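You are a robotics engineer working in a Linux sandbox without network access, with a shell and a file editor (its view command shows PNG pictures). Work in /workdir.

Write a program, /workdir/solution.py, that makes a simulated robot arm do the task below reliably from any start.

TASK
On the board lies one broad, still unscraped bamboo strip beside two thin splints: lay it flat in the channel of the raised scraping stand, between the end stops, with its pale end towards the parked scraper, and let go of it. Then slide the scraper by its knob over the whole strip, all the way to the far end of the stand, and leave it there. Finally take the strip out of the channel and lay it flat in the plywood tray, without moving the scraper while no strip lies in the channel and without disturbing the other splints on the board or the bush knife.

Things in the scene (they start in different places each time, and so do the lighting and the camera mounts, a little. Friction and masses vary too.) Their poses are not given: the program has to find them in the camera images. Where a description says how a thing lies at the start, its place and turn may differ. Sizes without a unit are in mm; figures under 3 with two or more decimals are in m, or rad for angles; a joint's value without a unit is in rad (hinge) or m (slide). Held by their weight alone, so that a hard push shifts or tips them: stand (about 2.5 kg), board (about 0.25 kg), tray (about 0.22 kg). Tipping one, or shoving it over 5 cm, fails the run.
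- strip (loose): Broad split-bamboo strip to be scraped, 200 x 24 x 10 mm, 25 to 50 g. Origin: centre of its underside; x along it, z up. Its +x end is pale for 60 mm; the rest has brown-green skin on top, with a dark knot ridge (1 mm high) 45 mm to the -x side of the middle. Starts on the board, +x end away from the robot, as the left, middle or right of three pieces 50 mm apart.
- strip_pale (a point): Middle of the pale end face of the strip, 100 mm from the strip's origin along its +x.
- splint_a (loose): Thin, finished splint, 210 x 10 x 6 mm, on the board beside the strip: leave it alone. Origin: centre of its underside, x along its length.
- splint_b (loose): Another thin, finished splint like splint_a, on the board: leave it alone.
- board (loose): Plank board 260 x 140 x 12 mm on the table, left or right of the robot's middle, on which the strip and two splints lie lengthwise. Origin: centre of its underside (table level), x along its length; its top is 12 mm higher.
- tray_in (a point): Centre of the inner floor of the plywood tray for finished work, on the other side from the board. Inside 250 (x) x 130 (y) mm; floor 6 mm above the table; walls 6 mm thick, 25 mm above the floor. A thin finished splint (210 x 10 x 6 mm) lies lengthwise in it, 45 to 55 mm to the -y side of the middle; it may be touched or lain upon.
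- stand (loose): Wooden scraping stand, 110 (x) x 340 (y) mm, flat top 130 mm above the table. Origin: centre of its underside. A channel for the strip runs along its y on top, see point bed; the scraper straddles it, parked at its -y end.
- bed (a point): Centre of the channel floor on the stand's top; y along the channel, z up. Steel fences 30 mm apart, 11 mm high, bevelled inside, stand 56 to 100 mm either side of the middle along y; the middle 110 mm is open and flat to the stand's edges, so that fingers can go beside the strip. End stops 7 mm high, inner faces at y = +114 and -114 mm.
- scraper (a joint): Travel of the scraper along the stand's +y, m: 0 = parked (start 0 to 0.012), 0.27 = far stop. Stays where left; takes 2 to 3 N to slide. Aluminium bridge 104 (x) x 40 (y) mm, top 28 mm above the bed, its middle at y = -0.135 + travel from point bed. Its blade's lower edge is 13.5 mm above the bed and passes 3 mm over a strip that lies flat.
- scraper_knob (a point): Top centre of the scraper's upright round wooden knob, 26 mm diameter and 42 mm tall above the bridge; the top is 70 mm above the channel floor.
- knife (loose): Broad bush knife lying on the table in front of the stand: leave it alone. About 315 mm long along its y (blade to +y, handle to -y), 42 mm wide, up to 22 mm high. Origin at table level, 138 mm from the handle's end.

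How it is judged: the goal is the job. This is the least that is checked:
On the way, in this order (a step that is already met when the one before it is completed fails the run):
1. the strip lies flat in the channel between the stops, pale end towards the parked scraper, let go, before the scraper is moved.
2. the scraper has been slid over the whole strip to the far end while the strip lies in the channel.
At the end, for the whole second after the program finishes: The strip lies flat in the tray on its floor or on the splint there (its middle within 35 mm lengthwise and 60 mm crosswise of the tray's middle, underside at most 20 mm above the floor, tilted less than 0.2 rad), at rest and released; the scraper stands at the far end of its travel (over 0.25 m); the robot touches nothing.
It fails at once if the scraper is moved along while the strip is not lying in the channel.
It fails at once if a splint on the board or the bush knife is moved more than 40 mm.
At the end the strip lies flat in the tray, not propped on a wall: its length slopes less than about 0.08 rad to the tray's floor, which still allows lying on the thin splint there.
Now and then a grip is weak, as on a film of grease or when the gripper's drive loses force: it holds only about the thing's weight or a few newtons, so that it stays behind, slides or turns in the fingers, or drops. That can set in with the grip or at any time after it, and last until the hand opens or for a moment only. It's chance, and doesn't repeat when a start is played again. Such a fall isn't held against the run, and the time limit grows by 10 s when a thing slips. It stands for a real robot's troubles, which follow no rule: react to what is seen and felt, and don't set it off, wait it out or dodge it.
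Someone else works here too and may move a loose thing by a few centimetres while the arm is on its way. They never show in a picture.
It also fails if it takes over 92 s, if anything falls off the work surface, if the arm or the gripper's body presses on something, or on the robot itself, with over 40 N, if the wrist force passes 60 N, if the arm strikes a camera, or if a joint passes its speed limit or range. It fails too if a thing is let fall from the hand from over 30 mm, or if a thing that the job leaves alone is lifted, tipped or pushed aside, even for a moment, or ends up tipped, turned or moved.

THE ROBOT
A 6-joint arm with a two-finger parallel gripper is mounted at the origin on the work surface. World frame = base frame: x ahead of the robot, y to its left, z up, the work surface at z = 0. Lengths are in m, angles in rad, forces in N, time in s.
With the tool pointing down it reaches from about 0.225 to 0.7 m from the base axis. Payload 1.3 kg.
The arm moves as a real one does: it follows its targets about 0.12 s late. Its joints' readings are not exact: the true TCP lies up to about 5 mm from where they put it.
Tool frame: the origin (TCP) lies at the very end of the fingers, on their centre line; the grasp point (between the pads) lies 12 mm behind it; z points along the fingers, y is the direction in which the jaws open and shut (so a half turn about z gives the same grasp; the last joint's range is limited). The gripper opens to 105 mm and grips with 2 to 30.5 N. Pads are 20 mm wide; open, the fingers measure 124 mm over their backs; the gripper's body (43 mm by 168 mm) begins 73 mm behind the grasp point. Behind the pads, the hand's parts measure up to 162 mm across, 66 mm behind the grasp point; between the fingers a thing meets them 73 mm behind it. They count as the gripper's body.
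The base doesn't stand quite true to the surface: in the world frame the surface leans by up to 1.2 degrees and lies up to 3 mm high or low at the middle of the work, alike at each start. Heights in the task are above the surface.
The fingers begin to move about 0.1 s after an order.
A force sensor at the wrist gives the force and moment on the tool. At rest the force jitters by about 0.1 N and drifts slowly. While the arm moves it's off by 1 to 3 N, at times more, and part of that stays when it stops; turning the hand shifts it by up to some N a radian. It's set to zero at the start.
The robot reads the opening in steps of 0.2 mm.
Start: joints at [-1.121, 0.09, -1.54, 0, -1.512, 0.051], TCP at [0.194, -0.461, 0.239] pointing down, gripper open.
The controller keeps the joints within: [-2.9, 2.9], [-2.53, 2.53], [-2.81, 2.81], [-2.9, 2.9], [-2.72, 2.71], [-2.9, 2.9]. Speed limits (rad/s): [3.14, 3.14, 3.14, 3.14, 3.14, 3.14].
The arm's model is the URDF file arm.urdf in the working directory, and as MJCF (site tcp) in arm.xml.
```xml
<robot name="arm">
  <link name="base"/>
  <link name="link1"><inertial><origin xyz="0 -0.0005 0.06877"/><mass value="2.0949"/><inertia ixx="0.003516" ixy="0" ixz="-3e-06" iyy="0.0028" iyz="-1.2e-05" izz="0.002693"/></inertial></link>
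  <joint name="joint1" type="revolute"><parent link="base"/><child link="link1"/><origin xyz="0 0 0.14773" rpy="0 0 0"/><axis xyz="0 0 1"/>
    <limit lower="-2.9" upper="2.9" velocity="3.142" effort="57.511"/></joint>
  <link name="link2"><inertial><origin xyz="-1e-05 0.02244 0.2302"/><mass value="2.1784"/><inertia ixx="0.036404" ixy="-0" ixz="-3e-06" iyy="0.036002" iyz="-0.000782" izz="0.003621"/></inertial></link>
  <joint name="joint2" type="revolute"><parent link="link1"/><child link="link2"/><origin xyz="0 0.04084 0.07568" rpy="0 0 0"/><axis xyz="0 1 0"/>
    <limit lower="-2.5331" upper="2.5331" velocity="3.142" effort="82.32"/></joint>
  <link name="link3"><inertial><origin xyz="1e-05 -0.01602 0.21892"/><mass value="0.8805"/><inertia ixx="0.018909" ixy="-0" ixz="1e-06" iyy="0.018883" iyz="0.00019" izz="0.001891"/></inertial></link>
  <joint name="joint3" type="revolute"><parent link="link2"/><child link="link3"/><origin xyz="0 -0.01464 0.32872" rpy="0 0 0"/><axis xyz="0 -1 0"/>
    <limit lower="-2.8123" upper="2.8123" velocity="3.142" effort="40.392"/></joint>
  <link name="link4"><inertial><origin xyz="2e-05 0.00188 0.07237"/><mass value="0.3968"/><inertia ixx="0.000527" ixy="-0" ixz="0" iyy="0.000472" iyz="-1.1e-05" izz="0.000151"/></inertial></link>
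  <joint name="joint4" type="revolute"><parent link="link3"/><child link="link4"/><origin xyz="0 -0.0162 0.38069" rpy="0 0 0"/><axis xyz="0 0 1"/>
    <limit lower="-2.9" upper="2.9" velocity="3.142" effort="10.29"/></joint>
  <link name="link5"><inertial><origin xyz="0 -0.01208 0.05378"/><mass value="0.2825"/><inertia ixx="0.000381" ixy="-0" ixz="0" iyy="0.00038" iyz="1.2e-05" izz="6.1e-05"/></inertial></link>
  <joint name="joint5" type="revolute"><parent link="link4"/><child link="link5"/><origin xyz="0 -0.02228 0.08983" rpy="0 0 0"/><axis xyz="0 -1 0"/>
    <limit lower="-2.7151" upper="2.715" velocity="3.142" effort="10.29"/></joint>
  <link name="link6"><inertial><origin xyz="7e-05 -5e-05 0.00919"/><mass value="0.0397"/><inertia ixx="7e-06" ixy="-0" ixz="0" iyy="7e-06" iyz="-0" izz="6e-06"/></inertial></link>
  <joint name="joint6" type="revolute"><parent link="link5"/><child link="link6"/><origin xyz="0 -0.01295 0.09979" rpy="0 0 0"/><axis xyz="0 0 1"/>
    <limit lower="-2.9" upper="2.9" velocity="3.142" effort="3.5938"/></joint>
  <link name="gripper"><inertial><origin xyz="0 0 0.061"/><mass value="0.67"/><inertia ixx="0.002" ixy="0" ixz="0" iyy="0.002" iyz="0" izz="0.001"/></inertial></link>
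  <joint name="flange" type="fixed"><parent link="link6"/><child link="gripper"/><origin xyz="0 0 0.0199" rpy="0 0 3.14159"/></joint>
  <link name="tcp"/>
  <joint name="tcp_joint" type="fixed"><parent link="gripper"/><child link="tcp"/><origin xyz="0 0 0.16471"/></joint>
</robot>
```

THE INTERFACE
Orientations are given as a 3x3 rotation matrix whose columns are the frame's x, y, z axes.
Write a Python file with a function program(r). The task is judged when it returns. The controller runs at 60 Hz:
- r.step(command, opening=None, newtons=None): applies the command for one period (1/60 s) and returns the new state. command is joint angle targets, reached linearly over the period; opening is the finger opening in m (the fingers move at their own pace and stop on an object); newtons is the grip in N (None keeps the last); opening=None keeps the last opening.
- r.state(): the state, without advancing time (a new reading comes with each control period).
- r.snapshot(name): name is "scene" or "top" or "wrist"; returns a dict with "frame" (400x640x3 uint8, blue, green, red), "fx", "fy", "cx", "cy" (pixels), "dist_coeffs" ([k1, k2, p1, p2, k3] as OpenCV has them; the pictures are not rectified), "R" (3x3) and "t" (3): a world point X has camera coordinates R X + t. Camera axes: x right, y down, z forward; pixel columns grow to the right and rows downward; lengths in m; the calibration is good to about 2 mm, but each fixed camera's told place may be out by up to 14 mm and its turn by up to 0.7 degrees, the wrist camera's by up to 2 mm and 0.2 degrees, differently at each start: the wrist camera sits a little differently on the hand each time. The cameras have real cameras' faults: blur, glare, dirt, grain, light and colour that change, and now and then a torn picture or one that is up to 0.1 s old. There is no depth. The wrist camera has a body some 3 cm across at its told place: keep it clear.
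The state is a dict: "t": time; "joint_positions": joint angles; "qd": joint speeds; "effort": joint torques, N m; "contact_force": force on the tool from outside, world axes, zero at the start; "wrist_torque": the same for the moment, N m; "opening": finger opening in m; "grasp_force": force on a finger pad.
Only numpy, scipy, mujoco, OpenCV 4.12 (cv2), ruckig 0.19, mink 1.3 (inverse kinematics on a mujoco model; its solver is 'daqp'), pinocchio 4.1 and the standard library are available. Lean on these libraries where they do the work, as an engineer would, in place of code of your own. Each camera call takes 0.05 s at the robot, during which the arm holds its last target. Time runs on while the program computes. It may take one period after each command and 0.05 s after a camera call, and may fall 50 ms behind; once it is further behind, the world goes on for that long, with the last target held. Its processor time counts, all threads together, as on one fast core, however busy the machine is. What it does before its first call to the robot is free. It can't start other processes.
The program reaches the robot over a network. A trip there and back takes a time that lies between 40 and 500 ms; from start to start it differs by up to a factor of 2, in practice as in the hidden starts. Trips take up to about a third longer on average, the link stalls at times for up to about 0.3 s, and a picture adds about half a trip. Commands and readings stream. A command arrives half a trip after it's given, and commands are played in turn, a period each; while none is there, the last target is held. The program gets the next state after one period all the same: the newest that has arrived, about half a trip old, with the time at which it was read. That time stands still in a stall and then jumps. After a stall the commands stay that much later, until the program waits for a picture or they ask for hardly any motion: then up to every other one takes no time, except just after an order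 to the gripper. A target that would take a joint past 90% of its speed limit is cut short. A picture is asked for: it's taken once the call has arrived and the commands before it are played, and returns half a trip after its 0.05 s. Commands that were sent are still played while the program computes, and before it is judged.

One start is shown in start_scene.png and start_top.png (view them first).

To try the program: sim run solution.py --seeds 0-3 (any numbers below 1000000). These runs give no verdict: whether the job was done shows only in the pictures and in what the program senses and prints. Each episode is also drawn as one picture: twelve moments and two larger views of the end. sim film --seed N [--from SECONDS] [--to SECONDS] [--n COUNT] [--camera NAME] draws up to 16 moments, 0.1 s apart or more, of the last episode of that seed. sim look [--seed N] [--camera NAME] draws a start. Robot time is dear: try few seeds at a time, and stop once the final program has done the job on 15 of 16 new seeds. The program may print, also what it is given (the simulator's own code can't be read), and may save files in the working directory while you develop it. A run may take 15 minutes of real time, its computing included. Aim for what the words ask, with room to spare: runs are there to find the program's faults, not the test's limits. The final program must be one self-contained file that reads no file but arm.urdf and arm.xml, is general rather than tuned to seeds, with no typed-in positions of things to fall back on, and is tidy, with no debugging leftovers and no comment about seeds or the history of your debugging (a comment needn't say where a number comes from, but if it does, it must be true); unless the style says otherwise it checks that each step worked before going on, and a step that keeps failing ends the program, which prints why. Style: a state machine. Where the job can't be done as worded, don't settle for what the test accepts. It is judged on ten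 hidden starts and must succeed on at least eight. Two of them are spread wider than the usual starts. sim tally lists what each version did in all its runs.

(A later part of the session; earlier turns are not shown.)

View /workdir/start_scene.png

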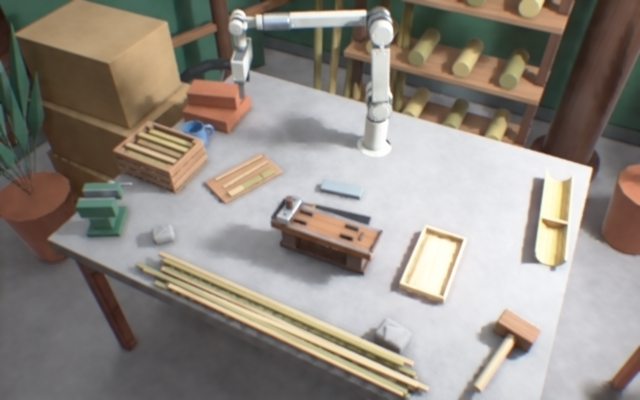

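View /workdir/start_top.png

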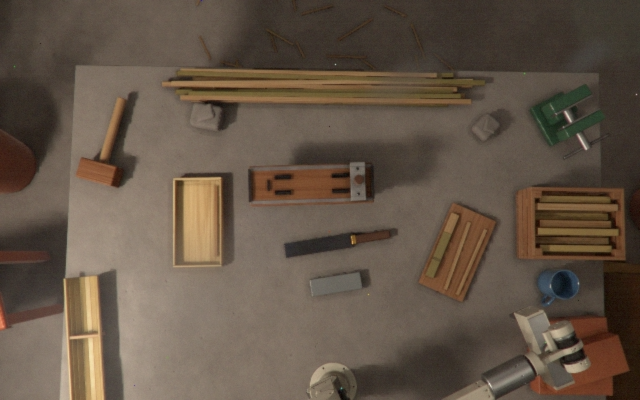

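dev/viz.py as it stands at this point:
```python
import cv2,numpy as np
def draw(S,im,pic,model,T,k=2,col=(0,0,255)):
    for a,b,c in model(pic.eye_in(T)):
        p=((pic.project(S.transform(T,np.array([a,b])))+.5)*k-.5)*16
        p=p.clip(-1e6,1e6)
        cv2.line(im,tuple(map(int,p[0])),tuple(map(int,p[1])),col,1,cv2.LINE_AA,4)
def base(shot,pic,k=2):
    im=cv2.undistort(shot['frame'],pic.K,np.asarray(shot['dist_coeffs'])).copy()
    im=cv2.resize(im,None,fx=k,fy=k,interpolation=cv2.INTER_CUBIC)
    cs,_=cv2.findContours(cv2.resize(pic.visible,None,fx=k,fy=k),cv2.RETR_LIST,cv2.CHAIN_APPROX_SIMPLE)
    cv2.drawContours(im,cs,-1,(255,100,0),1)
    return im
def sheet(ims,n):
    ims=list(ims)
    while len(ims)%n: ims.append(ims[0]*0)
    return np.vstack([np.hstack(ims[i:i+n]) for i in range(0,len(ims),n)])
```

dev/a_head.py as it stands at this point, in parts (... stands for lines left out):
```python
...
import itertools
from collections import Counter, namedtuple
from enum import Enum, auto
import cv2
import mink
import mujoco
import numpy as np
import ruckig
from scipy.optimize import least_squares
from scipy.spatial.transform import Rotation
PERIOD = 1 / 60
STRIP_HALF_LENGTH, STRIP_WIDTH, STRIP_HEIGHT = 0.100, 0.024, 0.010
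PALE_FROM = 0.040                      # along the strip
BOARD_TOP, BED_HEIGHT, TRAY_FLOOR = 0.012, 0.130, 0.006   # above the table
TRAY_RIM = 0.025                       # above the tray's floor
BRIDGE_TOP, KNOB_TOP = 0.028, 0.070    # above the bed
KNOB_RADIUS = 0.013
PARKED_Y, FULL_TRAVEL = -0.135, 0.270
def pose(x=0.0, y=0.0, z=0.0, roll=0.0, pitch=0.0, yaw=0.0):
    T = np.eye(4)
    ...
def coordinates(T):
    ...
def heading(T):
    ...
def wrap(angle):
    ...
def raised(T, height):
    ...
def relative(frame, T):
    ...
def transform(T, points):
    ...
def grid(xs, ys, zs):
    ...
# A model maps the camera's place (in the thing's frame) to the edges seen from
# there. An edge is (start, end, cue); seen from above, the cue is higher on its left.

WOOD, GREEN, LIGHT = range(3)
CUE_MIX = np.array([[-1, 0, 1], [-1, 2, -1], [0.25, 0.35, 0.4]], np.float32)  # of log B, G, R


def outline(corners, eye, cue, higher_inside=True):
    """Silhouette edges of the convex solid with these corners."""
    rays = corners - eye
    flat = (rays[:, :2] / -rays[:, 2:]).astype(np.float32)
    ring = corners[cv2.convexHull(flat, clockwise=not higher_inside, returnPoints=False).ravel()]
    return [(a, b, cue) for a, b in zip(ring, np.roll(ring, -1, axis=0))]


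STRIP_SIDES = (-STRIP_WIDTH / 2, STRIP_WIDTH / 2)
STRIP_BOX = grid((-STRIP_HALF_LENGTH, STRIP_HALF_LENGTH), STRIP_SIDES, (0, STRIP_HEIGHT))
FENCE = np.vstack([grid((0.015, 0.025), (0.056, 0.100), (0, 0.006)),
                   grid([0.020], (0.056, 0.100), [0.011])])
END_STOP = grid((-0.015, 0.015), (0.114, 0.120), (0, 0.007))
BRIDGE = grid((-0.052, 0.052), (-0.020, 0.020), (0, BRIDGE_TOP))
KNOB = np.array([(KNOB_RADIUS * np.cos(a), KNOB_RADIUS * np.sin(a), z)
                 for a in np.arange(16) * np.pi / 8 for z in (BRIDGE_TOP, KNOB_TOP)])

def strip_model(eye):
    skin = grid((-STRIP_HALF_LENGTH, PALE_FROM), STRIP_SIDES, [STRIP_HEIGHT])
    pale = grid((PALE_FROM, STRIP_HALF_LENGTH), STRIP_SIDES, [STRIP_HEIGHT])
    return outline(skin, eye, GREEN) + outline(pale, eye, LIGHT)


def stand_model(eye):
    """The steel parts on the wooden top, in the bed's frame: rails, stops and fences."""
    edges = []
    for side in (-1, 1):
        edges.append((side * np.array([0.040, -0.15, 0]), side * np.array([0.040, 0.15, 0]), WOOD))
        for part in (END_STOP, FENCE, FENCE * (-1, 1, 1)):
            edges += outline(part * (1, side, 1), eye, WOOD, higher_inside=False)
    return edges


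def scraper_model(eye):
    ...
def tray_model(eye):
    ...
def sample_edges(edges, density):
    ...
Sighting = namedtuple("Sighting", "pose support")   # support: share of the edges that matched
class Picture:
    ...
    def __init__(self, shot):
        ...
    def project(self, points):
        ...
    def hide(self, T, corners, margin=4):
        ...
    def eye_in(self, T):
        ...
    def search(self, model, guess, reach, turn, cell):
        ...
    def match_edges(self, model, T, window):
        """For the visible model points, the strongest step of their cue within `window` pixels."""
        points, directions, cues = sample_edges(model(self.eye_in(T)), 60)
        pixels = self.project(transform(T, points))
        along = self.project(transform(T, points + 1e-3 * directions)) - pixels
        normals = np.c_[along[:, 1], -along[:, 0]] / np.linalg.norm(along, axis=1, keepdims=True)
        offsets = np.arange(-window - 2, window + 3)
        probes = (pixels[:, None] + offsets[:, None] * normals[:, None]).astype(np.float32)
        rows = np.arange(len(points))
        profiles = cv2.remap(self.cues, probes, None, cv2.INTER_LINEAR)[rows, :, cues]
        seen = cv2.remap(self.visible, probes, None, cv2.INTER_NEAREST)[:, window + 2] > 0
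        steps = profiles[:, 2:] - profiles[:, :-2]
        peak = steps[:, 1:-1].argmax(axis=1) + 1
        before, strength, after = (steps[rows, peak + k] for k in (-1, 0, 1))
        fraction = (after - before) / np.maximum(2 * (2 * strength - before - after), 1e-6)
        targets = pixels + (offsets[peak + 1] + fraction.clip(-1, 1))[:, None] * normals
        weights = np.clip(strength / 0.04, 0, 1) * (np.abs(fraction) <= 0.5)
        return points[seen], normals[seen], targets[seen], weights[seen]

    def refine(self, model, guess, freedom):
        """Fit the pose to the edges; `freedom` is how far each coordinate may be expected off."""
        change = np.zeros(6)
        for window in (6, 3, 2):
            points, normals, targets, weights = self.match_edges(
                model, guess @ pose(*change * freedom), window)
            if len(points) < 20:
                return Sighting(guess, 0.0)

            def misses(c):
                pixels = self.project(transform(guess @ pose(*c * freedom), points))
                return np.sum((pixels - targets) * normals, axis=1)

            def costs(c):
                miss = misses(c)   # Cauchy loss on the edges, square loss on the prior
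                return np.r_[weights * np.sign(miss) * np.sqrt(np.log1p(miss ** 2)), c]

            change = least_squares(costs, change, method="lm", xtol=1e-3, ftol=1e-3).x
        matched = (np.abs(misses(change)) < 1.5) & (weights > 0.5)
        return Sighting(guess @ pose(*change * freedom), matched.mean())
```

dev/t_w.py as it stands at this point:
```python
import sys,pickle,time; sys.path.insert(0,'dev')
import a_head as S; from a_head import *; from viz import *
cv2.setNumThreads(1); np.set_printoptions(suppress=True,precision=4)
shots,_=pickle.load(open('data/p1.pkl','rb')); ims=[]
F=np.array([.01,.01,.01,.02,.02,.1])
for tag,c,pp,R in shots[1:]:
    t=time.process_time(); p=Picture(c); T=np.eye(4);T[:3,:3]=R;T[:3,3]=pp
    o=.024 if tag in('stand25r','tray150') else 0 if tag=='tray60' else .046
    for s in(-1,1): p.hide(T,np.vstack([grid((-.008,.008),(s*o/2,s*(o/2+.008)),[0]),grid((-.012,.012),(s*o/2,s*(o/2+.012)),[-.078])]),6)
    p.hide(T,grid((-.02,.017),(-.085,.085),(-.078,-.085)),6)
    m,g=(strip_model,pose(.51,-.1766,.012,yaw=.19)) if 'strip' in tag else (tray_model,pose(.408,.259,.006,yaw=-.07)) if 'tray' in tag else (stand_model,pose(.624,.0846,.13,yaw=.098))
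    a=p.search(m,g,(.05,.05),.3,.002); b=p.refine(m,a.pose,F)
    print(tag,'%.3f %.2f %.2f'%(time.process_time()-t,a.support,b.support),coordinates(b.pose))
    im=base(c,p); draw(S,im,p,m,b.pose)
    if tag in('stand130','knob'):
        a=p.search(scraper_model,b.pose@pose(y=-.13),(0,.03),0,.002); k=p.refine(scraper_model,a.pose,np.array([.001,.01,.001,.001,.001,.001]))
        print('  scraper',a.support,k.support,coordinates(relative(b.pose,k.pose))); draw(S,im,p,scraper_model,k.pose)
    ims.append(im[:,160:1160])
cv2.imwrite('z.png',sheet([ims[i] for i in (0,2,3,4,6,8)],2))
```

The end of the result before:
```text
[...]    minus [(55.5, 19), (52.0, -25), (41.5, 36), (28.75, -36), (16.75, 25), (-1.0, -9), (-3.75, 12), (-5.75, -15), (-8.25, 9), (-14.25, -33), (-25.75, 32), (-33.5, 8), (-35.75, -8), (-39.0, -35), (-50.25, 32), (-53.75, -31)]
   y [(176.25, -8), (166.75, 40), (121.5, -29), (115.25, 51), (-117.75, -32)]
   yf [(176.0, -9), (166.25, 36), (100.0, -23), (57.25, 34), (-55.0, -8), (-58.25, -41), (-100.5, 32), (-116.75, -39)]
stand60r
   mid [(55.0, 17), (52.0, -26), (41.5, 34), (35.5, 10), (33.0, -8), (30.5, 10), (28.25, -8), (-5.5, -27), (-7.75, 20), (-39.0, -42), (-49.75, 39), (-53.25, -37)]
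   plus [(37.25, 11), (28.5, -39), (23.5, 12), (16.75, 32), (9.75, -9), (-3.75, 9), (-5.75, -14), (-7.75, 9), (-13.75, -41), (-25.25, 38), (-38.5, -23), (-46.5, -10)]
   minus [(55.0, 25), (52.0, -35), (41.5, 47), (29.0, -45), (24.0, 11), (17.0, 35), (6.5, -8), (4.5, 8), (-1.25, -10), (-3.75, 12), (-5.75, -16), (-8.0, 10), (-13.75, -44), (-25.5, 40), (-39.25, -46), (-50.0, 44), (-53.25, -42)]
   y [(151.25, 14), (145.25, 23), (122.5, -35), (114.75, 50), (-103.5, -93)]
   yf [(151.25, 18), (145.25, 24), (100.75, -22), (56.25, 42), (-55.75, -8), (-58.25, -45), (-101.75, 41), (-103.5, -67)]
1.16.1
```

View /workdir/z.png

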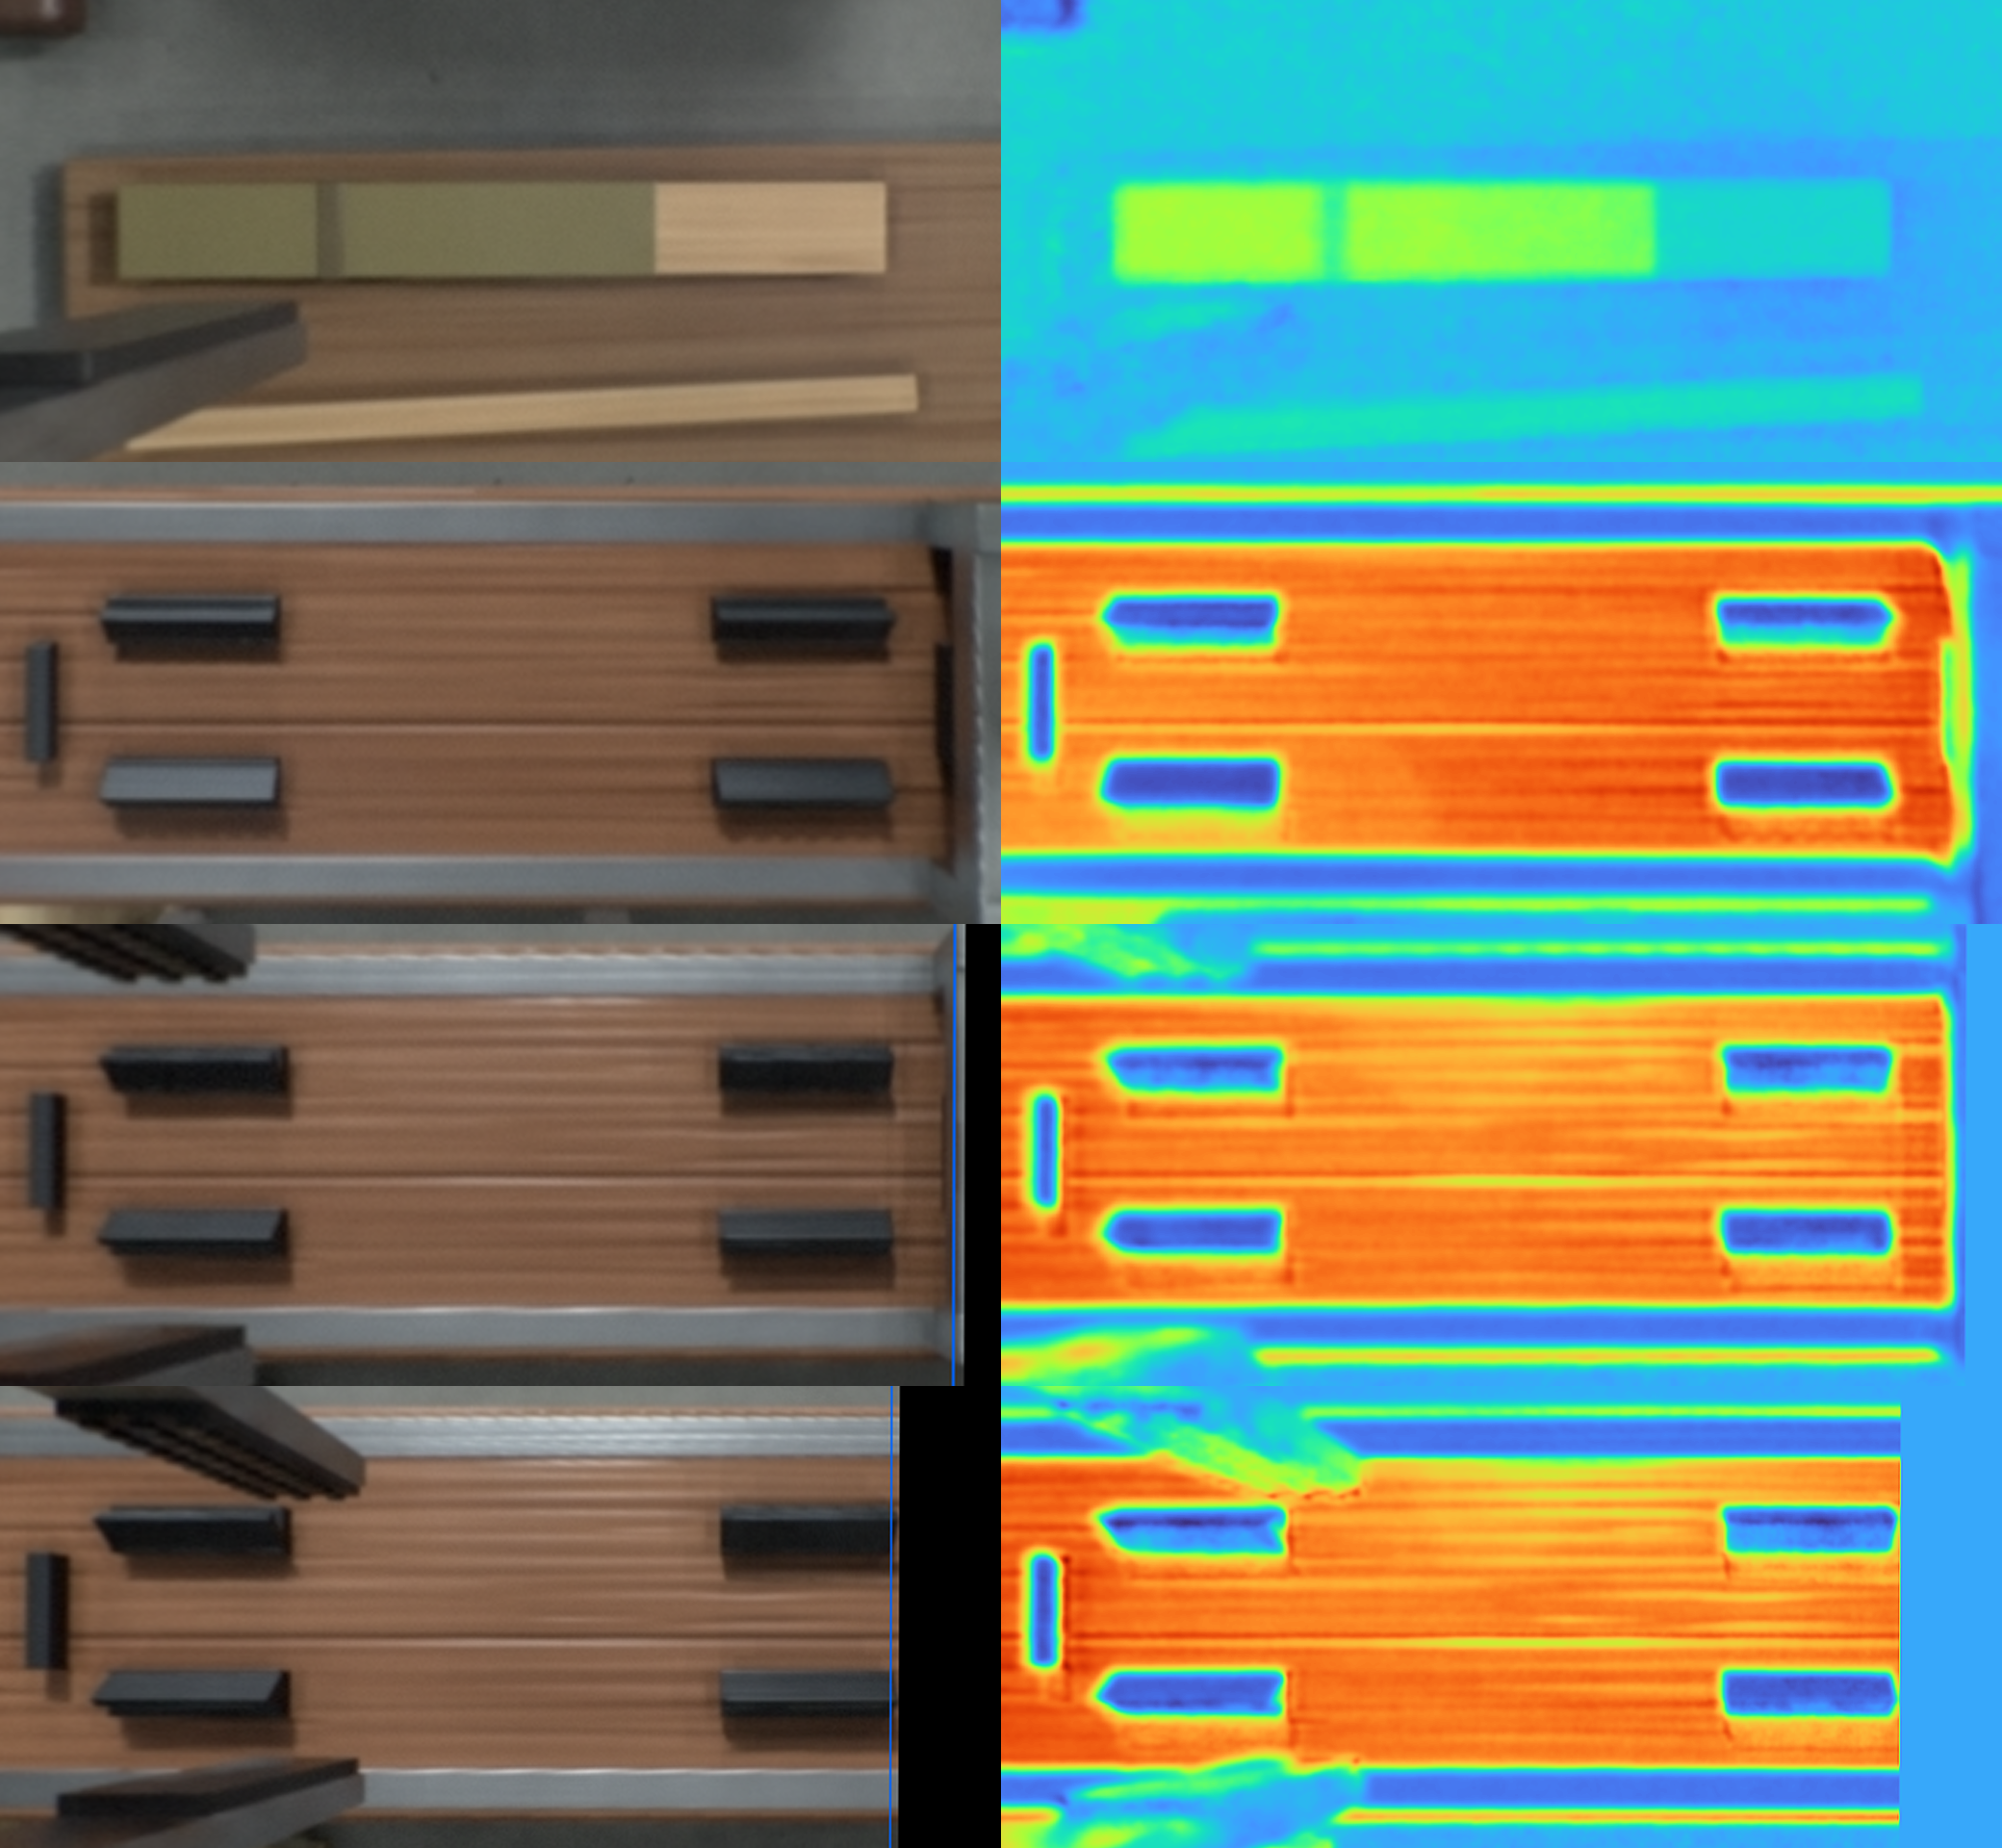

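```bash
cd /workdir; python3 - <<'E'
s=open('dev/a_head.py').read()
s=s.replace("grid((0.015, 0.025), (0.056, 0.100), (0, 0.006))","grid((0.015, 0.027), (0.056, 0.100), (0, 0.004))").replace("grid([0.020], (0.056","grid([0.022], (0.056")
s=s.replace("np.sqrt(np.log1p(miss ** 2))","2 * np.sqrt(np.log1p((miss / 2) ** 2))")
s=s.replace("(offsets[peak + 1] + fraction.clip(-1, 1))","(offsets[peak + 1] + fraction.clip(-1, 1) + CUE_BLEED[cues])")
s=s.replace("\n\n\ndef outline","\nCUE_BLEED = np.array([0.6, 0.6, 0.1])   # pixels by which a cue spreads past an edge\n\n\ndef outline")
s=s.replace("        for part in (END","        edges.append((side * np.array([0.035, 0.165, 0]), side * np.array([-0.035, 0.165, 0]), WOOD))\n        for part in (END")
open('dev/a_head.py','w').write(s)
s=open('dev/t_w.py').read()
s=s.replace("; b=p.refine","\n    v=p.visible.copy()\n    if m is stand_model: p.hide(a.pose@pose(y=-.13),BRIDGE*(1,1.3,1))\n    b=p.refine").replace("    print(tag,","    p.visible=v\n    print(tag,")
open('dev/t_w.py','w').write(s)
E
python3 dev/t_w.py; sed -i 's/method="lm", xtol=1e-3, ftol=1e-3/ftol=1e-4/' dev/a_head.py;  python3 dev/t_w.py
```

```text
strip150 0.043 0.84 1.00 [ 0.5146 -0.1932  0.0146 -0.0045 -0.0011  0.1911]
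strip60 0.025 0.70 1.00 [ 0.5146 -0.1937  0.0152  0.0001  0.0381  0.1863]
strip30 0.025 0.64 1.00 [ 0.5147 -0.1938  0.0136  0.0056  0.0283  0.1852]
stand130 0.061 0.64 0.88 [ 0.6338  0.0688  0.1269  0.0085 -0.0224  0.0943]
  scraper 0.3119124111376311 0.3706896551724138 [-0.0004 -0.1313  0.0008  0.0001  0.     -0.0001]
knob 0.051 0.53 0.96 [0.6353 0.069  0.1286 0.0054 0.0016 0.1001]
  scraper 0.558783631575735 0.5 [-0.0013 -0.1307 -0.0006  0.0002 -0.0002 -0.    ]
stand130r 0.059 0.64 0.84 [0.6368 0.0679 0.1263 0.0113 0.0017 0.1009]
stand60r 0.055 0.41 0.86 [ 0.637   0.067   0.127  -0.0079  0.0114  0.0993]
stand25r 0.089 0.27 0.97 [0.637  0.0667 0.1278 0.0025 0.0227 0.1006]
tray150 0.046 0.65 0.87 [ 0.407   0.2439  0.0016 -0.0084  0.0153 -0.0836]
tray60 0.033 0.41 1.00 [ 0.4088  0.2433  0.0007  0.0002  0.0134 -0.0852]
strip150 0.040 0.84 1.00 [ 0.5146 -0.1932  0.0146 -0.0045 -0.0011  0.1911]
strip60 0.035 0.70 1.00 [ 0.5146 -0.1936  0.0152  0.0001  0.0381  0.1863]
strip30 0.036 0.64 1.00 [ 0.5147 -0.1938  0.0136  0.0056  0.0282  0.1852]
stand130 0.083 0.64 0.88 [ 0.6338  0.0688  0.1269  0.0081 -0.0225  0.0944]
  scraper 0.3124870501066509 0.3879310344827586 [-0.0004 -0.131   0.0011  0.0001  0.     -0.0001]
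knob 0.070 0.53 0.96 [0.6353 0.069  0.1286 0.0054 0.0017 0.1001]
  scraper 0.5587215423583984 0.5 [-0.0013 -0.1307 -0.0006  0.0002 -0.0002 -0.    ]
stand130r 0.075 0.64 0.84 [0.6368 0.0679 0.1263 0.0112 0.002  0.1008]
stand60r 0.076 0.41 0.85 [ 0.637   0.067   0.127  -0.0079  0.0113  0.0994]
stand25r 0.078 0.27 0.97 [0.637  0.0667 0.1278 0.0024 0.0227 0.1006]
tray150 0.040 0.65 0.87 [ 0.407   0.2439  0.0016 -0.0084  0.0154 -0.0836]
tray60 0.041 0.41 1.00 [ 0.4088  0.2433  0.0007  0.0002  0.0134 -0.0852]
```

```bash
cd /workdir; cp dev/a_head.py solution.py; python3 - <<'E'
s=open('solution.py').read()
s=s.replace("""    return outline(skin, eye, GREEN) + outline(pale, eye, LIGHT)
""","""    knot = grid((-0.048, -0.042), STRIP_SIDES, [STRIP_HEIGHT + 0.001])
    return (outline(skin, eye, GREEN) + outline(pale, eye, LIGHT)
            + outline(knot, eye, LIGHT, higher_inside=False))
""")
s+='''
    def find(self, model, guess, reach, turn, freedom):
        return self.refine(model, self.search(model, guess, reach, turn, 0.002).pose, freedom)


# How far a fit may move x, y, z, roll, pitch and yaw.
LYING_FLAT = np.array([0.01, 0.01, 0.003, 0.001, 0.001, 0.1])
MAYBE_PROPPED = np.array([0.01, 0.01, 0.02, 0.001, 0.2, 0.1])
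ON_RAILS = np.array([0.001, 0.01, 0.001, 0.001, 0.001, 0.001])


# --------------------------------------------------------------------- arm
# The hand's frame has its origin at the TCP, x towards the wrist camera, y along
# the jaws and z from the fingertips to the wrist, so it is upright when they point down.

HAND_TO_TOOL = pose(roll=np.pi)
HAND_BULK = np.vstack([grid((-0.022, 0, 0.022), np.linspace(-0.084, 0.084, 9), (0.078, 0.11, 0.15)),
                       grid((0.05, 0.09), (-0.025, 0.025), (0.125, 0.16))])   # body and camera


class StripLost(Exception):
    """The jaws have shut on nothing while the strip was being carried."""


class Arm:
    """Straight-line motion, feeling for contact, and the gripper."""

    JOINT_STEP = 2.3 * PERIOD
    SHOULDER_HEIGHT, HAND_LENGTH, STRETCH = 0.2234, 0.2844, 0.788

    def __init__(self, robot):
        self.robot = robot
        model = mujoco.MjModel.from_xml_path("arm.xml")
        self.commanded, self.sensed = mink.Configuration(model), mink.Configuration(model)
        self.task = mink.FrameTask("tcp", "site", position_cost=1.0, orientation_cost=0.3)
        self.limits = [mink.ConfigurationLimit(model, min_distance_from_limits=0.05)]
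        self.planner = ruckig.Ruckig(6)
        self.state = robot.state()
        self.commanded.update(self.state["joint_positions"])
        self.target = self.hand
        self.carrying = False

    @property
    def hand(self):
        self.sensed.update(self.state["joint_positions"])
        return self.sensed.get_transform_frame_to_world("tcp", "site").as_matrix() @ HAND_TO_TOOL

    @property
    def opening(self):
        return self.state["opening"]

    def step(self, joints, opening=None, newtons=None):
        self.state = self.robot.step(joints, opening, newtons)
        if self.carrying and self.opening < STRIP_HEIGHT / 2:
            self.carrying = False
            raise StripLost

    def servo(self, T):
        """Command a nearby hand pose, in more than one period if a joint would be too fast."""
        before = self.commanded.q
        self.task.set_target(mink.SE3.from_matrix(T @ HAND_TO_TOOL))
        for _ in range(2):
            change = mink.solve_ik(self.commanded, [self.task], 1.0, "daqp", 1e-6, limits=self.limits)
            self.commanded.integrate_inplace(change, 1.0)
        self.target = T
        count = int(np.abs(self.commanded.q - before).max() / self.JOINT_STEP) + 1
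        for joints in np.linspace(before, self.commanded.q, count + 1)[1:]:
            self.step(joints)

    def hold(self, seconds):
        """Stay put; returns the mean wrist force meanwhile."""
        forces = []
        for _ in range(round(seconds / PERIOD)):
            self.step(self.commanded.q)
            forces.append(self.state["contact_force"])
        return np.mean(forces, axis=0)

    def settle(self):
        """Wait until the arm has caught up with its commands and stood for a moment."""
        for _ in range(45):
            if np.abs(self.state["joint_positions"] - self.commanded.q).max() < 0.002:
                break
            self.hold(PERIOD)
        return self.hold(0.15)

    @staticmethod
    def twist(T):
        """The hand's turn from facing away from the base, which the last joint has to supply."""
        return wrap(heading(T) - np.arctan2(T[1, 3], T[0, 3]))

    def path_coordinates(self, T):
        """Coordinates drawn in to the arm's reach, with a yaw that doesn't wind up the last joint."""
        c = coordinates(T)
        c[5] = np.arctan2(c[1], c[0]) + self.twist(T)
        wrist = T[:3, 3] + self.HAND_LENGTH * T[:3, 2]
        excess = np.hypot(*wrist[:2]) - np.sqrt(self.STRETCH ** 2 - (wrist[2] - self.SHOULDER_HEIGHT) ** 2)
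        c[:2] *= 1 - max(excess, 0) / np.hypot(*c[:2])
        return c

    def line(self, T, speed):
        """Hand poses, one per period, from the present target to T."""
        motion = ruckig.InputParameter(6)
        motion.current_position = self.path_coordinates(self.target)
        motion.target_position = self.path_coordinates(T)
        motion.max_velocity = [speed] * 3 + [1.4] * 3
        motion.max_acceleration = [1.0] * 3 + [4.0] * 3
        motion.max_jerk = [6.0] * 3 + [25.0] * 3
        motion.synchronization = ruckig.Synchronization.Phase
        path = ruckig.Trajectory(6)
        self.planner.calculate(motion, path)
        for t in np.linspace(0, path.duration, int(path.duration / PERIOD) + 2)[1:]:
            yield pose(*path.at_time(t)[0])

    def move(self, T, speed=0.4):
        for waypoint in self.line(T, speed):
            self.servo(waypoint)

    def feel(self, T, speed, newtons):
        """Move towards T until something resists by `newtons`; then ease off and return True."""
        at_rest = self.settle()
        way = T[:3, 3] - self.target[:3, 3]
        way /= np.linalg.norm(way)

        def blocked():
            return (at_rest - self.state["contact_force"]) @ way > newtons

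        for waypoint in self.line(T, speed):
            self.servo(waypoint)
            for _ in range(30):   # don't run ahead of the readings when the link stalls
                if blocked() or (waypoint - self.hand)[:3, 3] @ way < 0.001 + 0.25 * speed:
                    break
                self.hold(PERIOD)
            if blocked():
                self.move(pose(*way * ((self.hand - self.target)[:3, 3] @ way)) @ self.target)
                return True
        return False

    def open(self, width):
        self.carrying = False
        self.step(self.commanded.q, width)
        for _ in range(60):
            if abs(self.opening - width) < 0.002:
                break
            self.hold(PERIOD)

    def grip(self, newtons):
        """Shut the jaws and return the width at which they stop."""
        start = self.opening
        self.step(self.commanded.q, 0.0, newtons)
        for _ in range(12):
            before = self.state
            self.hold(0.1)
            fresh = self.state["t"] - before["t"] > 0.06
            if fresh and self.opening < start - 0.002 and before["opening"] - self.opening < 0.0003:
                break
        return self.opening


# --------------------------------------------------------------------- job

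SURFACE = pose(0.5, 0.0, -0.001, roll=-0.014, pitch=0.010)

TRAVEL_HEIGHT = BED_HEIGHT + KNOB_TOP + 0.025
STRIP_OPENING, STRIP_GRIP = 0.040, 20.0
KNOB_OPENING, KNOB_GRIP = 0.050, 8.0
TIME_LIMIT, TIME_PER_SLIP = 92.0, 10.0
MAX_FAILURES = 4


def on_surface(T, height=None):
    """T laid parallel to the table, at its own height above it or at the one given."""
    x, y, z, _, _, yaw = coordinates(relative(SURFACE, T))
    return SURFACE @ pose(x, y, z if height is None else height, yaw=yaw)


class State(Enum):
    SURVEY = auto()
    FIND_STRIP = auto()
    PICK_STRIP = auto()
    LAY_IN_CHANNEL = auto()
    CHECK_CHANNEL = auto()
    SCRAPE = auto()
    LAY_IN_TRAY = auto()
    CHECK_TRAY = auto()
    DONE = auto()


class StepFailed(Exception):
    """A check has failed; the job goes on from `resume`, or repeats the state."""

    def __init__(self, why, resume=None):
        super().__init__(why)
        self.resume = resume


class Job:
    """The state machine. Each state is the method of its name and returns the next state."""

    def __init__(self, robot):
        self.robot = robot
        self.arm = Arm(robot)
        self.strip = self.bed = self.tray = None   # poses as last seen
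        self.in_hand = None                        # the strip in the hand's frame
        self.travel = 0.0                          # of the scraper
        self.scraped = False

    def run(self):
        state, failures = State.SURVEY, Counter()
        while state is not State.DONE:
            print(f"{self.arm.state['t']:5.1f} s  {state.name}")
            try:
                state = getattr(self, state.name.lower())()
                continue
            except StripLost:
                self.strip = self.arm.hand @ self.in_hand
                why, resume = "the strip slipped out of the fingers", State.FIND_STRIP
            except StepFailed as failure:
                why, resume = failure, failure.resume or state
            failures[state] += 1
            if failures[state] >= MAX_FAILURES:
                print(f"Giving up: {state.name} failed {failures[state]} times, last because {why}.")
                self.rise()
                return
            print(f"         {why}")
            state = resume
        print(f"{self.arm.state['t']:5.1f} s  done: the scraped strip lies in the tray")

    # ---- moving about

    def rise(self):
        self.arm.move(raised(self.arm.target, max(0.0, TRAVEL_HEIGHT - self.arm.target[2, 3])))

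    def go(self, T):
        """Move to a pose in free air; a long way leads over everything on the table."""
        if np.linalg.norm((T - self.arm.target)[:2, 3]) > 0.04 or abs(heading(relative(T, self.arm.target))) > 0.3:
            self.rise()
            self.arm.move(raised(T, max(0.0, TRAVEL_HEIGHT - T[2, 3])))
        self.arm.move(T)

    @property
    def scraper(self):
        return self.bed @ pose(y=PARKED_Y + self.travel)

    def clearance(self, hand):
        """Distance of the hand's body and camera from the stand, its bridge and the knob."""
        gaps = []
        for frame, corner in ((self.bed, (0.055, 0.173, 0.014)),
                              (self.scraper, BRIDGE.max(axis=0)), (self.scraper, KNOB.max(axis=0))):
            points = transform(relative(frame, hand), HAND_BULK)
            points[:, :2] = np.abs(points[:, :2])
            gaps.append(np.linalg.norm(np.maximum(points - corner, 0), axis=1).min())
        return min(gaps)

    def first_clear(self, hands):
        """The first of these hand poses that keeps well clear of the stand, or else the clearest."""
        best = max(hands, key=lambda hand: min(self.clearance(hand), 0.015))
        if self.clearance(best) < 0.004:
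            raise StepFailed("the stand leaves no room for the hand")
        return best

    def choose_grasp(self):
        """Across the strip's middle, or off it and leaning if the stand is in the way."""
        middle = on_surface(self.strip)
        if abs(Arm.twist(middle)) > 2.5:
            middle = middle @ pose(yaw=np.pi)
        return self.first_clear([raised(middle, shift * self.strip[:3, 0] @ middle[:3, 0] * self.strip[2, 0])
                                 @ pose(x=shift, pitch=lean)
                                 for lean in (0, -0.25, 0.25, -0.5, 0.5)
                                 for shift in (0, -0.015, 0.015, -0.03, 0.03)])

    # ---- looking

    def wrist_picture(self):
        self.arm.settle()
        picture = Picture(self.robot.snapshot("wrist"))
        self.arm.hold(PERIOD)
        hand, jaw = self.arm.hand, self.arm.opening / 2
        finger = np.vstack([grid((-0.008, 0.008), (jaw, jaw + 0.008), [0]),
                            grid((-0.012, 0.012), (jaw + 0.002, jaw + 0.011), [0.078])])
        for part in (finger, finger * (1, -1, 1), grid((-0.02, 0.017), (-0.085, 0.085), (0.078, 0.085))):
            picture.hide(hand, part, 6)
        return picture

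    @staticmethod
    def accept(sighting, name, least=0.55):
        if sighting.support < least:
            raise StepFailed(f"the {name} can't be made out", State.FIND_STRIP if name == "strip" else None)
        return sighting.pose

    @staticmethod
    def fit_strip(picture, guess, reach, turn):
        """The strip near the guess; its slope is only changed if it is clearly different."""
        start = picture.search(strip_model, guess, reach, turn, 0.002).pose
        free = picture.refine(strip_model, start, MAYBE_PROPPED)
        if free.support < 0.8:
            others = [picture.find(strip_model, guess @ pose(z=z, pitch=pitch), reach, turn, MAYBE_PROPPED)
                      for z, pitch in ((0.02, 0), (-0.02, 0), (0, 0.2), (0, -0.2), (0, 0.45), (0, -0.45))]
            other = max(others, key=lambda sighting: sighting.support)
            if other.support > free.support + 0.1:
                return other
        _, _, z, _, pitch, _ = coordinates(relative(start, free.pose))
        if abs(pitch) > 0.07 or abs(z) > 0.008:
            return free
        return picture.refine(strip_model, start, LYING_FLAT)

    def see_strip(self, picture, reach=0.06, turn=0.5):
        self.strip = self.accept(self.fit_strip(picture, self.strip, (reach, reach), turn), "strip")

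    def see_held_strip(self, picture):
        """Measure how the strip sits in the fingers, then mask it out of the picture."""
        hand = self.arm.hand
        sighting = self.fit_strip(picture, hand @ self.in_hand, (0.04, 0.004), 0.0)
        self.strip = self.accept(sighting, "held strip")
        self.in_hand = relative(hand, self.strip)
        picture.hide(self.strip, STRIP_BOX)

    def see_stand(self, picture, reach=0.06, turn=0.25):
        rough = picture.search(stand_model, on_surface(self.bed), (reach, reach), turn, 0.002).pose
        visible = picture.visible.copy()
        picture.hide(rough @ pose(y=PARKED_Y + self.travel), BRIDGE * (1, 1.5, 1))
        sighting = picture.refine(stand_model, rough, LYING_FLAT)
        picture.visible = visible
        self.bed = self.accept(sighting, "stand")

    def see_scraper(self):
        """Look down on the knob; measures the stand and the scraper's travel."""
        self.go(self.scraper @ pose(x=-0.02, z=KNOB_TOP + 0.03))
        picture = self.wrist_picture()
        self.see_stand(picture, 0.04)
        sighting = picture.find(scraper_model, self.scraper, (0, 0.04), 0.0, ON_RAILS)
        self.travel = relative(self.bed, self.accept(sighting, "scraper", 0.3))[1, 3] - PARKED_Y
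        return picture

    def see_tray(self, picture):
        sighting = picture.find(tray_model, on_surface(self.tray), (0.06, 0.06), 0.4, LYING_FLAT)
        self.tray = self.accept(sighting, "tray", 0.45)

    def strip_in_channel(self):
        strip = relative(self.bed, self.strip)
        across, along, height = np.abs(transform(strip, STRIP_BOX)).max(axis=0)
        print('   chan', across, along, height)
        return across < 0.0175 and along < 0.116 and height < STRIP_HEIGHT + 0.005 and strip[1, 0] < 0

    # ---- states

    def survey(self):
        """Find the stand, the strip and, on the other side, the tray in the top camera."""
        picture = Picture(self.robot.snapshot("top"))
        stand = picture.search(stand_model, SURFACE @ pose(z=BED_HEIGHT), (0.3, 0.3), 0.7, 0.003)
        picture.hide(stand.pose, grid((-0.055, 0.055), (-0.17, 0.17), [0]), 1)
        strip = picture.search(strip_model, SURFACE @ pose(z=BOARD_TOP), (0.27, 0.57), 1.1, 0.003)
        other_side = -np.sign(strip.pose[1, 3])
        tray = picture.search(tray_model, SURFACE @ pose(y=0.3 * other_side, z=TRAY_FLOOR),
                              (0.27, 0.27), 0.9, 0.004)
        for name, sighting, least in (("stand", stand, 0.3), ("strip", strip, 0.5), ("tray", tray, 0.5)):
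            if sighting.support < least:
                raise StepFailed(f"the top camera doesn't show the {name}")
        self.bed, self.strip, self.tray = stand.pose, strip.pose, tray.pose
        return State.PICK_STRIP

    def find_strip(self):
        """Swing out of the top camera's view and look for the strip around where it last was."""
        self.arm.open(STRIP_OPENING)
        bearing = np.arctan2(self.strip[1, 3], self.strip[0, 3])
        self.go(pose(yaw=bearing - np.copysign(0.9, bearing)) @ pose(x=0.3, z=TRAVEL_HEIGHT))
        self.arm.settle()
        picture = Picture(self.robot.snapshot("top"))
        sighting = picture.search(strip_model, on_surface(self.strip, BOARD_TOP), (0.2, 0.2), np.pi, 0.003)
        on_stand = picture.search(strip_model, self.bed, (0.07, 0.18), np.pi, 0.003)
        print('   find', sighting.support, on_stand.support)
        if on_stand.support > sighting.support - 0.03:
            sighting = on_stand
        self.strip = self.accept(sighting, "strip", 0.45)
        return State.PICK_STRIP

    def pick_strip(self):
        arm = self.arm
        arm.open(STRIP_OPENING)
        if self.clearance(self.strip) < 0.05:
            self.go(self.bed @ pose(x=-0.03, z=0.12))
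            self.see_stand(self.wrist_picture())
        self.go(raised(self.choose_grasp(), 0.13))
        self.see_strip(self.wrist_picture())

        for _ in range(3):   # follow the strip if it has been moved meanwhile
            grasp = self.choose_grasp()
            arm.move(raised(grasp, 0.04))
            self.see_strip(self.wrist_picture())
            x, y, _, _, _, yaw = coordinates(relative(grasp, self.choose_grasp()))
            if np.hypot(x, y) < 0.005 and abs(yaw) < 0.05:
                break
        else:
            raise StepFailed("the strip isn't seen in the same place twice")

        grasp = self.choose_grasp()
        arm.move(raised(grasp, STRIP_HEIGHT + 0.005))
        if arm.feel(raised(grasp, -0.006), 0.012, 2.0):
            print('   touch', arm.hand[:3, 3], 'seen', grasp[2, 3])
            arm.move(raised(arm.target, 0.001))
        self.see_strip(self.wrist_picture(), 0.04, 0.3)
        x, y, z, _, _, yaw = coordinates(relative(self.choose_grasp(), arm.hand))
        if abs(x) > 0.01 or abs(y) > 0.005 or abs(yaw) > 0.1:
            arm.move(raised(arm.target, 0.04))
            raise StepFailed("the strip isn't between the fingers")

        width = arm.grip(STRIP_GRIP)
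        if abs(width - STRIP_WIDTH) > 0.003:
            self.let_go()
            raise StepFailed(f"the jaws stopped at {1000 * width:.0f} mm, not at the strip's width")
        self.in_hand = relative(arm.hand, self.strip)
        arm.carrying = True
        arm.move(raised(arm.target, 0.025), 0.08)
        self.see_held_strip(self.wrist_picture())
        return State.LAY_IN_TRAY if self.scraped else State.LAY_IN_CHANNEL

    def let_go(self):
        self.arm.open(STRIP_OPENING)
        self.arm.move(raised(self.arm.target, 0.04))

    def set_down(self, hand, leeway):
        """Lower the strip until it bears, which must be within `leeway` above `hand`, and release it."""
        arm = self.arm
        bears = arm.feel(raised(hand, -0.008), 0.014, 3.0)
        early = (arm.target - hand)[2, 3]
        print('   bears', bears, early, arm.hand[:3, 3], coordinates(self.in_hand))
        if not bears or early > leeway:
            arm.move(raised(arm.target, 0.03), 0.08)
            raise StepFailed(f"the strip met something {1000 * early:.0f} mm too high" if bears
                             else "the strip met no floor")
        self.strip = arm.hand @ self.in_hand
        self.let_go()

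    def lay_in_channel(self):
        def placing():   # a little towards +y, as the parked scraper may overhang its stop
            return self.bed @ pose(y=0.005, yaw=-np.pi / 2) @ np.linalg.inv(self.in_hand)

        # The first look is from beside the channel, where the strip hides none of it.
        for aside, height, reach in ((-0.045, KNOB_TOP + 0.025, 0.06), (0.0, 0.028, 0.04)):
            hover = self.bed @ pose(x=aside, z=height) @ relative(self.bed, placing())
            self.go(hover) if aside else self.arm.move(hover)
            picture = self.wrist_picture()
            self.see_held_strip(picture)
            self.see_stand(picture, reach)
        if np.linalg.norm((placing() - self.arm.target)[:2, 3]) > 0.008:
            raise StepFailed("the stand or the strip has shifted")
        self.arm.move(raised(placing(), 0.016))
        self.set_down(placing(), 0.005)
        return State.CHECK_CHANNEL

    def check_channel(self):
        self.go(self.bed @ pose(x=-0.03, z=0.11))
        picture = self.wrist_picture()
        self.see_stand(picture)
        self.see_strip(picture)
        if not self.strip_in_channel():
            raise StepFailed("the strip doesn't lie flat in the channel", State.PICK_STRIP)
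        return State.SCRAPE

    def scrape(self):
        """Take the knob with the jaws along the stroke and slide until the far stop is felt."""
        arm = self.arm

        def on_knob(travel):
            return self.bed @ pose(y=PARKED_Y + travel, z=BRIDGE_TOP + 0.012)

        arm.open(KNOB_OPENING)
        self.see_scraper()
        print('   travel', self.travel)
        arm.move(raised(on_knob(self.travel), 0.04))
        if arm.feel(on_knob(self.travel), 0.03, 4.0):
            self.rise()
            raise StepFailed("a finger came down on the scraper")
        width = arm.grip(KNOB_GRIP)
        if abs(width - 2 * KNOB_RADIUS) < 0.004:
            jammed = arm.feel(on_knob(FULL_TRAVEL - 0.008), 0.08, 9.0)
            if not jammed:
                print('   stop', arm.feel(on_knob(FULL_TRAVEL + 0.005), 0.008, 3.0))
            self.travel = relative(self.bed, arm.hand)[1, 3] - PARKED_Y
        arm.open(KNOB_OPENING)
        self.rise()
        print('   travel', self.travel, width)
        self.see_scraper()
        print('   travel', self.travel)
        if self.travel < FULL_TRAVEL - 0.005:
            raise StepFailed(f"the scraper stopped at {1000 * self.travel:.0f} mm")
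        self.scraped = True
        return State.PICK_STRIP

    def lay_in_tray(self):
        def placing():   # on the side away from the tray's splint, if the stand allows
            turn = 0.0 if self.in_hand[0, 0] > 0 else np.pi
            return self.first_clear([self.tray @ pose(x, y, yaw=turn) @ np.linalg.inv(self.in_hand)
                                     for x in (0, -0.012) for y in (0.01, 0.02, 0, 0.028, -0.008)])

        self.go(self.tray @ pose(x=0.025, z=TRAVEL_HEIGHT))
        picture = self.wrist_picture()
        self.see_held_strip(picture)
        self.see_tray(picture)
        self.arm.move(raised(placing(), 0.15))
        self.arm.move(raised(placing(), TRAY_RIM + 0.008))
        self.set_down(placing(), 0.012)
        return State.CHECK_TRAY

    def check_tray(self):
        self.rise()
        self.go(self.tray @ pose(x=0.025, z=TRAVEL_HEIGHT))
        picture = self.wrist_picture()
        self.see_tray(picture)
        self.see_strip(picture)
        strip = relative(self.tray, self.strip)
        along, across, height = np.abs(transform(strip, STRIP_BOX)).max(axis=0)
        print('   tray', along, across, height, strip[2, 0])
        if along > 0.125 or across > 0.065 or abs(strip[2, 0]) > 0.07:
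            raise StepFailed("the strip doesn't lie flat in the tray", State.PICK_STRIP)
        return State.DONE


def program(r):
    cv2.setNumThreads(1)
    Job(r).run()
'''
open('solution.py','w').write(s)
E
cat > dev/rec_tail.py <<'E'


# ---- development recorder
import pickle, time, traceback, os
_program = program
def program(r):
    np.set_printoptions(suppress=True, precision=4, linewidth=160)
    shots, log = [], []
    class Rec:
        def state(s): return r.state()
        def step(s, *a):
            st = r.step(*a); log.append(st); return st
        def snapshot(s, n):
            c = r.snapshot(n); shots.append(dict(shot=c, name=n, t=r.state()['t'], state=r.state(), fits=[])); return c
    for nm in ('search', 'refine'):
        def mk(f, nm):
            def g(self, model, *a):
                out = f(self, model, *a)
                shots[-1]['fits'].append((nm, model.__name__, out.pose, out.support, a)); shots[-1]['vis'] = self.visible.copy()
                return out
            return g
        setattr(Picture, nm, mk(getattr(Picture, nm), nm))
    try: _program(Rec())
    except Exception: print(traceback.format_exc()[-900:])
    finally:
        name = 'data/run_%d.pkl' % (int(abs(shots[0]['shot']['t'][0]) * 1e8) % 100000)
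        pickle.dump((shots, log), open(name, 'wb')); print(name)
E
cat > dev/run.sh <<'E'
cd /workdir; cat solution.py $EXTRA dev/rec_tail.py > dev/rec.py; sim run dev/rec.py --seeds $1
E
cat > dev/show.py <<'E'
import sys,pickle; sys.path[:0]=['dev','.']
import solution as S; from solution import *; from viz import *
np.set_printoptions(suppress=True,precision=4,linewidth=160)
shots,log=pickle.load(open(f'data/run_{sys.argv[1]}.pkl','rb')); ims=[]
sel=[int(a) for a in sys.argv[2:]] or range(len(shots)); k=2 if len(sel)<=2 else 1
for i in sel:
    s=shots[i]; p=Picture(s['shot']); p.visible=s.get('vis',p.visible); im=base(s['shot'],p,k); last={}
    for f in s['fits']: last[f[1]]=f
    for n,f in last.items():
        draw(S,im,p,getattr(S,n),f[2],k); print(i,s['t'],n,coordinates(f[2]),[g[0][0]+'%.2f'%g[3] for g in s['fits'] if g[1]==n])
    cv2.putText(im,'%d %.1f'%(i,s['t']),(5,20),0,.7,(0,255,255),2); ims.append(im if len(sel)<10 else im[:,70:570])
cv2.imwrite('m.png',sheet(ims,1 if k==2 else 3 if len(sel)<10 else 4))
E
bash dev/run.sh 1
```

```text
seed 1: ran (81.03 s, 0.77 s of it while the program computed)
  peaks (forces smoothed over 0.04 s; joint_speed as a share of its limit): {'wrist_N': 14.58, 'joint_speed': 0.59}
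  printed:
      0.0 s  SURVEY
      0.0 s  PICK_STRIP
       touch [ 0.5156 -0.1945  0.0119] seen 0.012188697539847995
     12.3 s  LAY_IN_CHANNEL
       bears True 0.00511419955769124 [0.6355 0.0716 0.1268] [-0.      0.0016  0.0045 -0.002   0.0762  0.0104]
             the strip met something 5 mm too high
     20.4 s  LAY_IN_CHANNEL
       bears True 0.0005352354111745339 [0.635  0.0714 0.1269] [-0.0006  0.0021 -0.0002 -0.0025  0.0762  0.0039]
     27.6 s  CHECK_CHANNEL
       chan 0.012852519120097274 0.10539922144796597 0.008078296344233236
     30.6 s  SCRAPE
       travel 0.0034637479895996137
       stop True
       travel 0.2671740286506466 0.02573
       travel 0.26886257559658644
     43.0 s  PICK_STRIP
       touch [0.6368 0.0726 0.1264] seen 0.1250859622564564
     51.9 s  LAY_IN_TRAY
       bears True 0.014625012714511835 [0.4078 0.2547 0.0028] [ 0.0054 -0.0007  0.0151  0.0057 -0.0814 -0.0157]
             the strip met something 15 mm too high
     59.1 s  LAY_IN_TRAY
       bears True 0.01690753908155214 [0.4117 0.2508 0.0022] [ 0.0032  0.0031  0.0174  0.0048  0.0123 -0.0035]
             the strip met something 17 mm too high
     65.1 s  LAY_IN_TRAY
       bears True 0.01579389372413304 [0.4112 0.2509 0.0022] [ 0.0034  0.0031  0.0164  0.0048  0.0124 -0.0015]
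             the strip met something 16 mm too high
     71.8 s  LAY_IN_TRAY
       bears True 0.016044472425233925 [0.4116 0.2511 0.0022] [ 0.0035  0.0031  0.0167  0.0048  0.0124 -0.0016]
    Giving up: LAY_IN_TRAY failed 4 times, last because the strip met something 16 mm too high.
    data/run_6330.pkl
seed 1 drawn, picture: /workdir/pics/film_3_1.png
1 run
```

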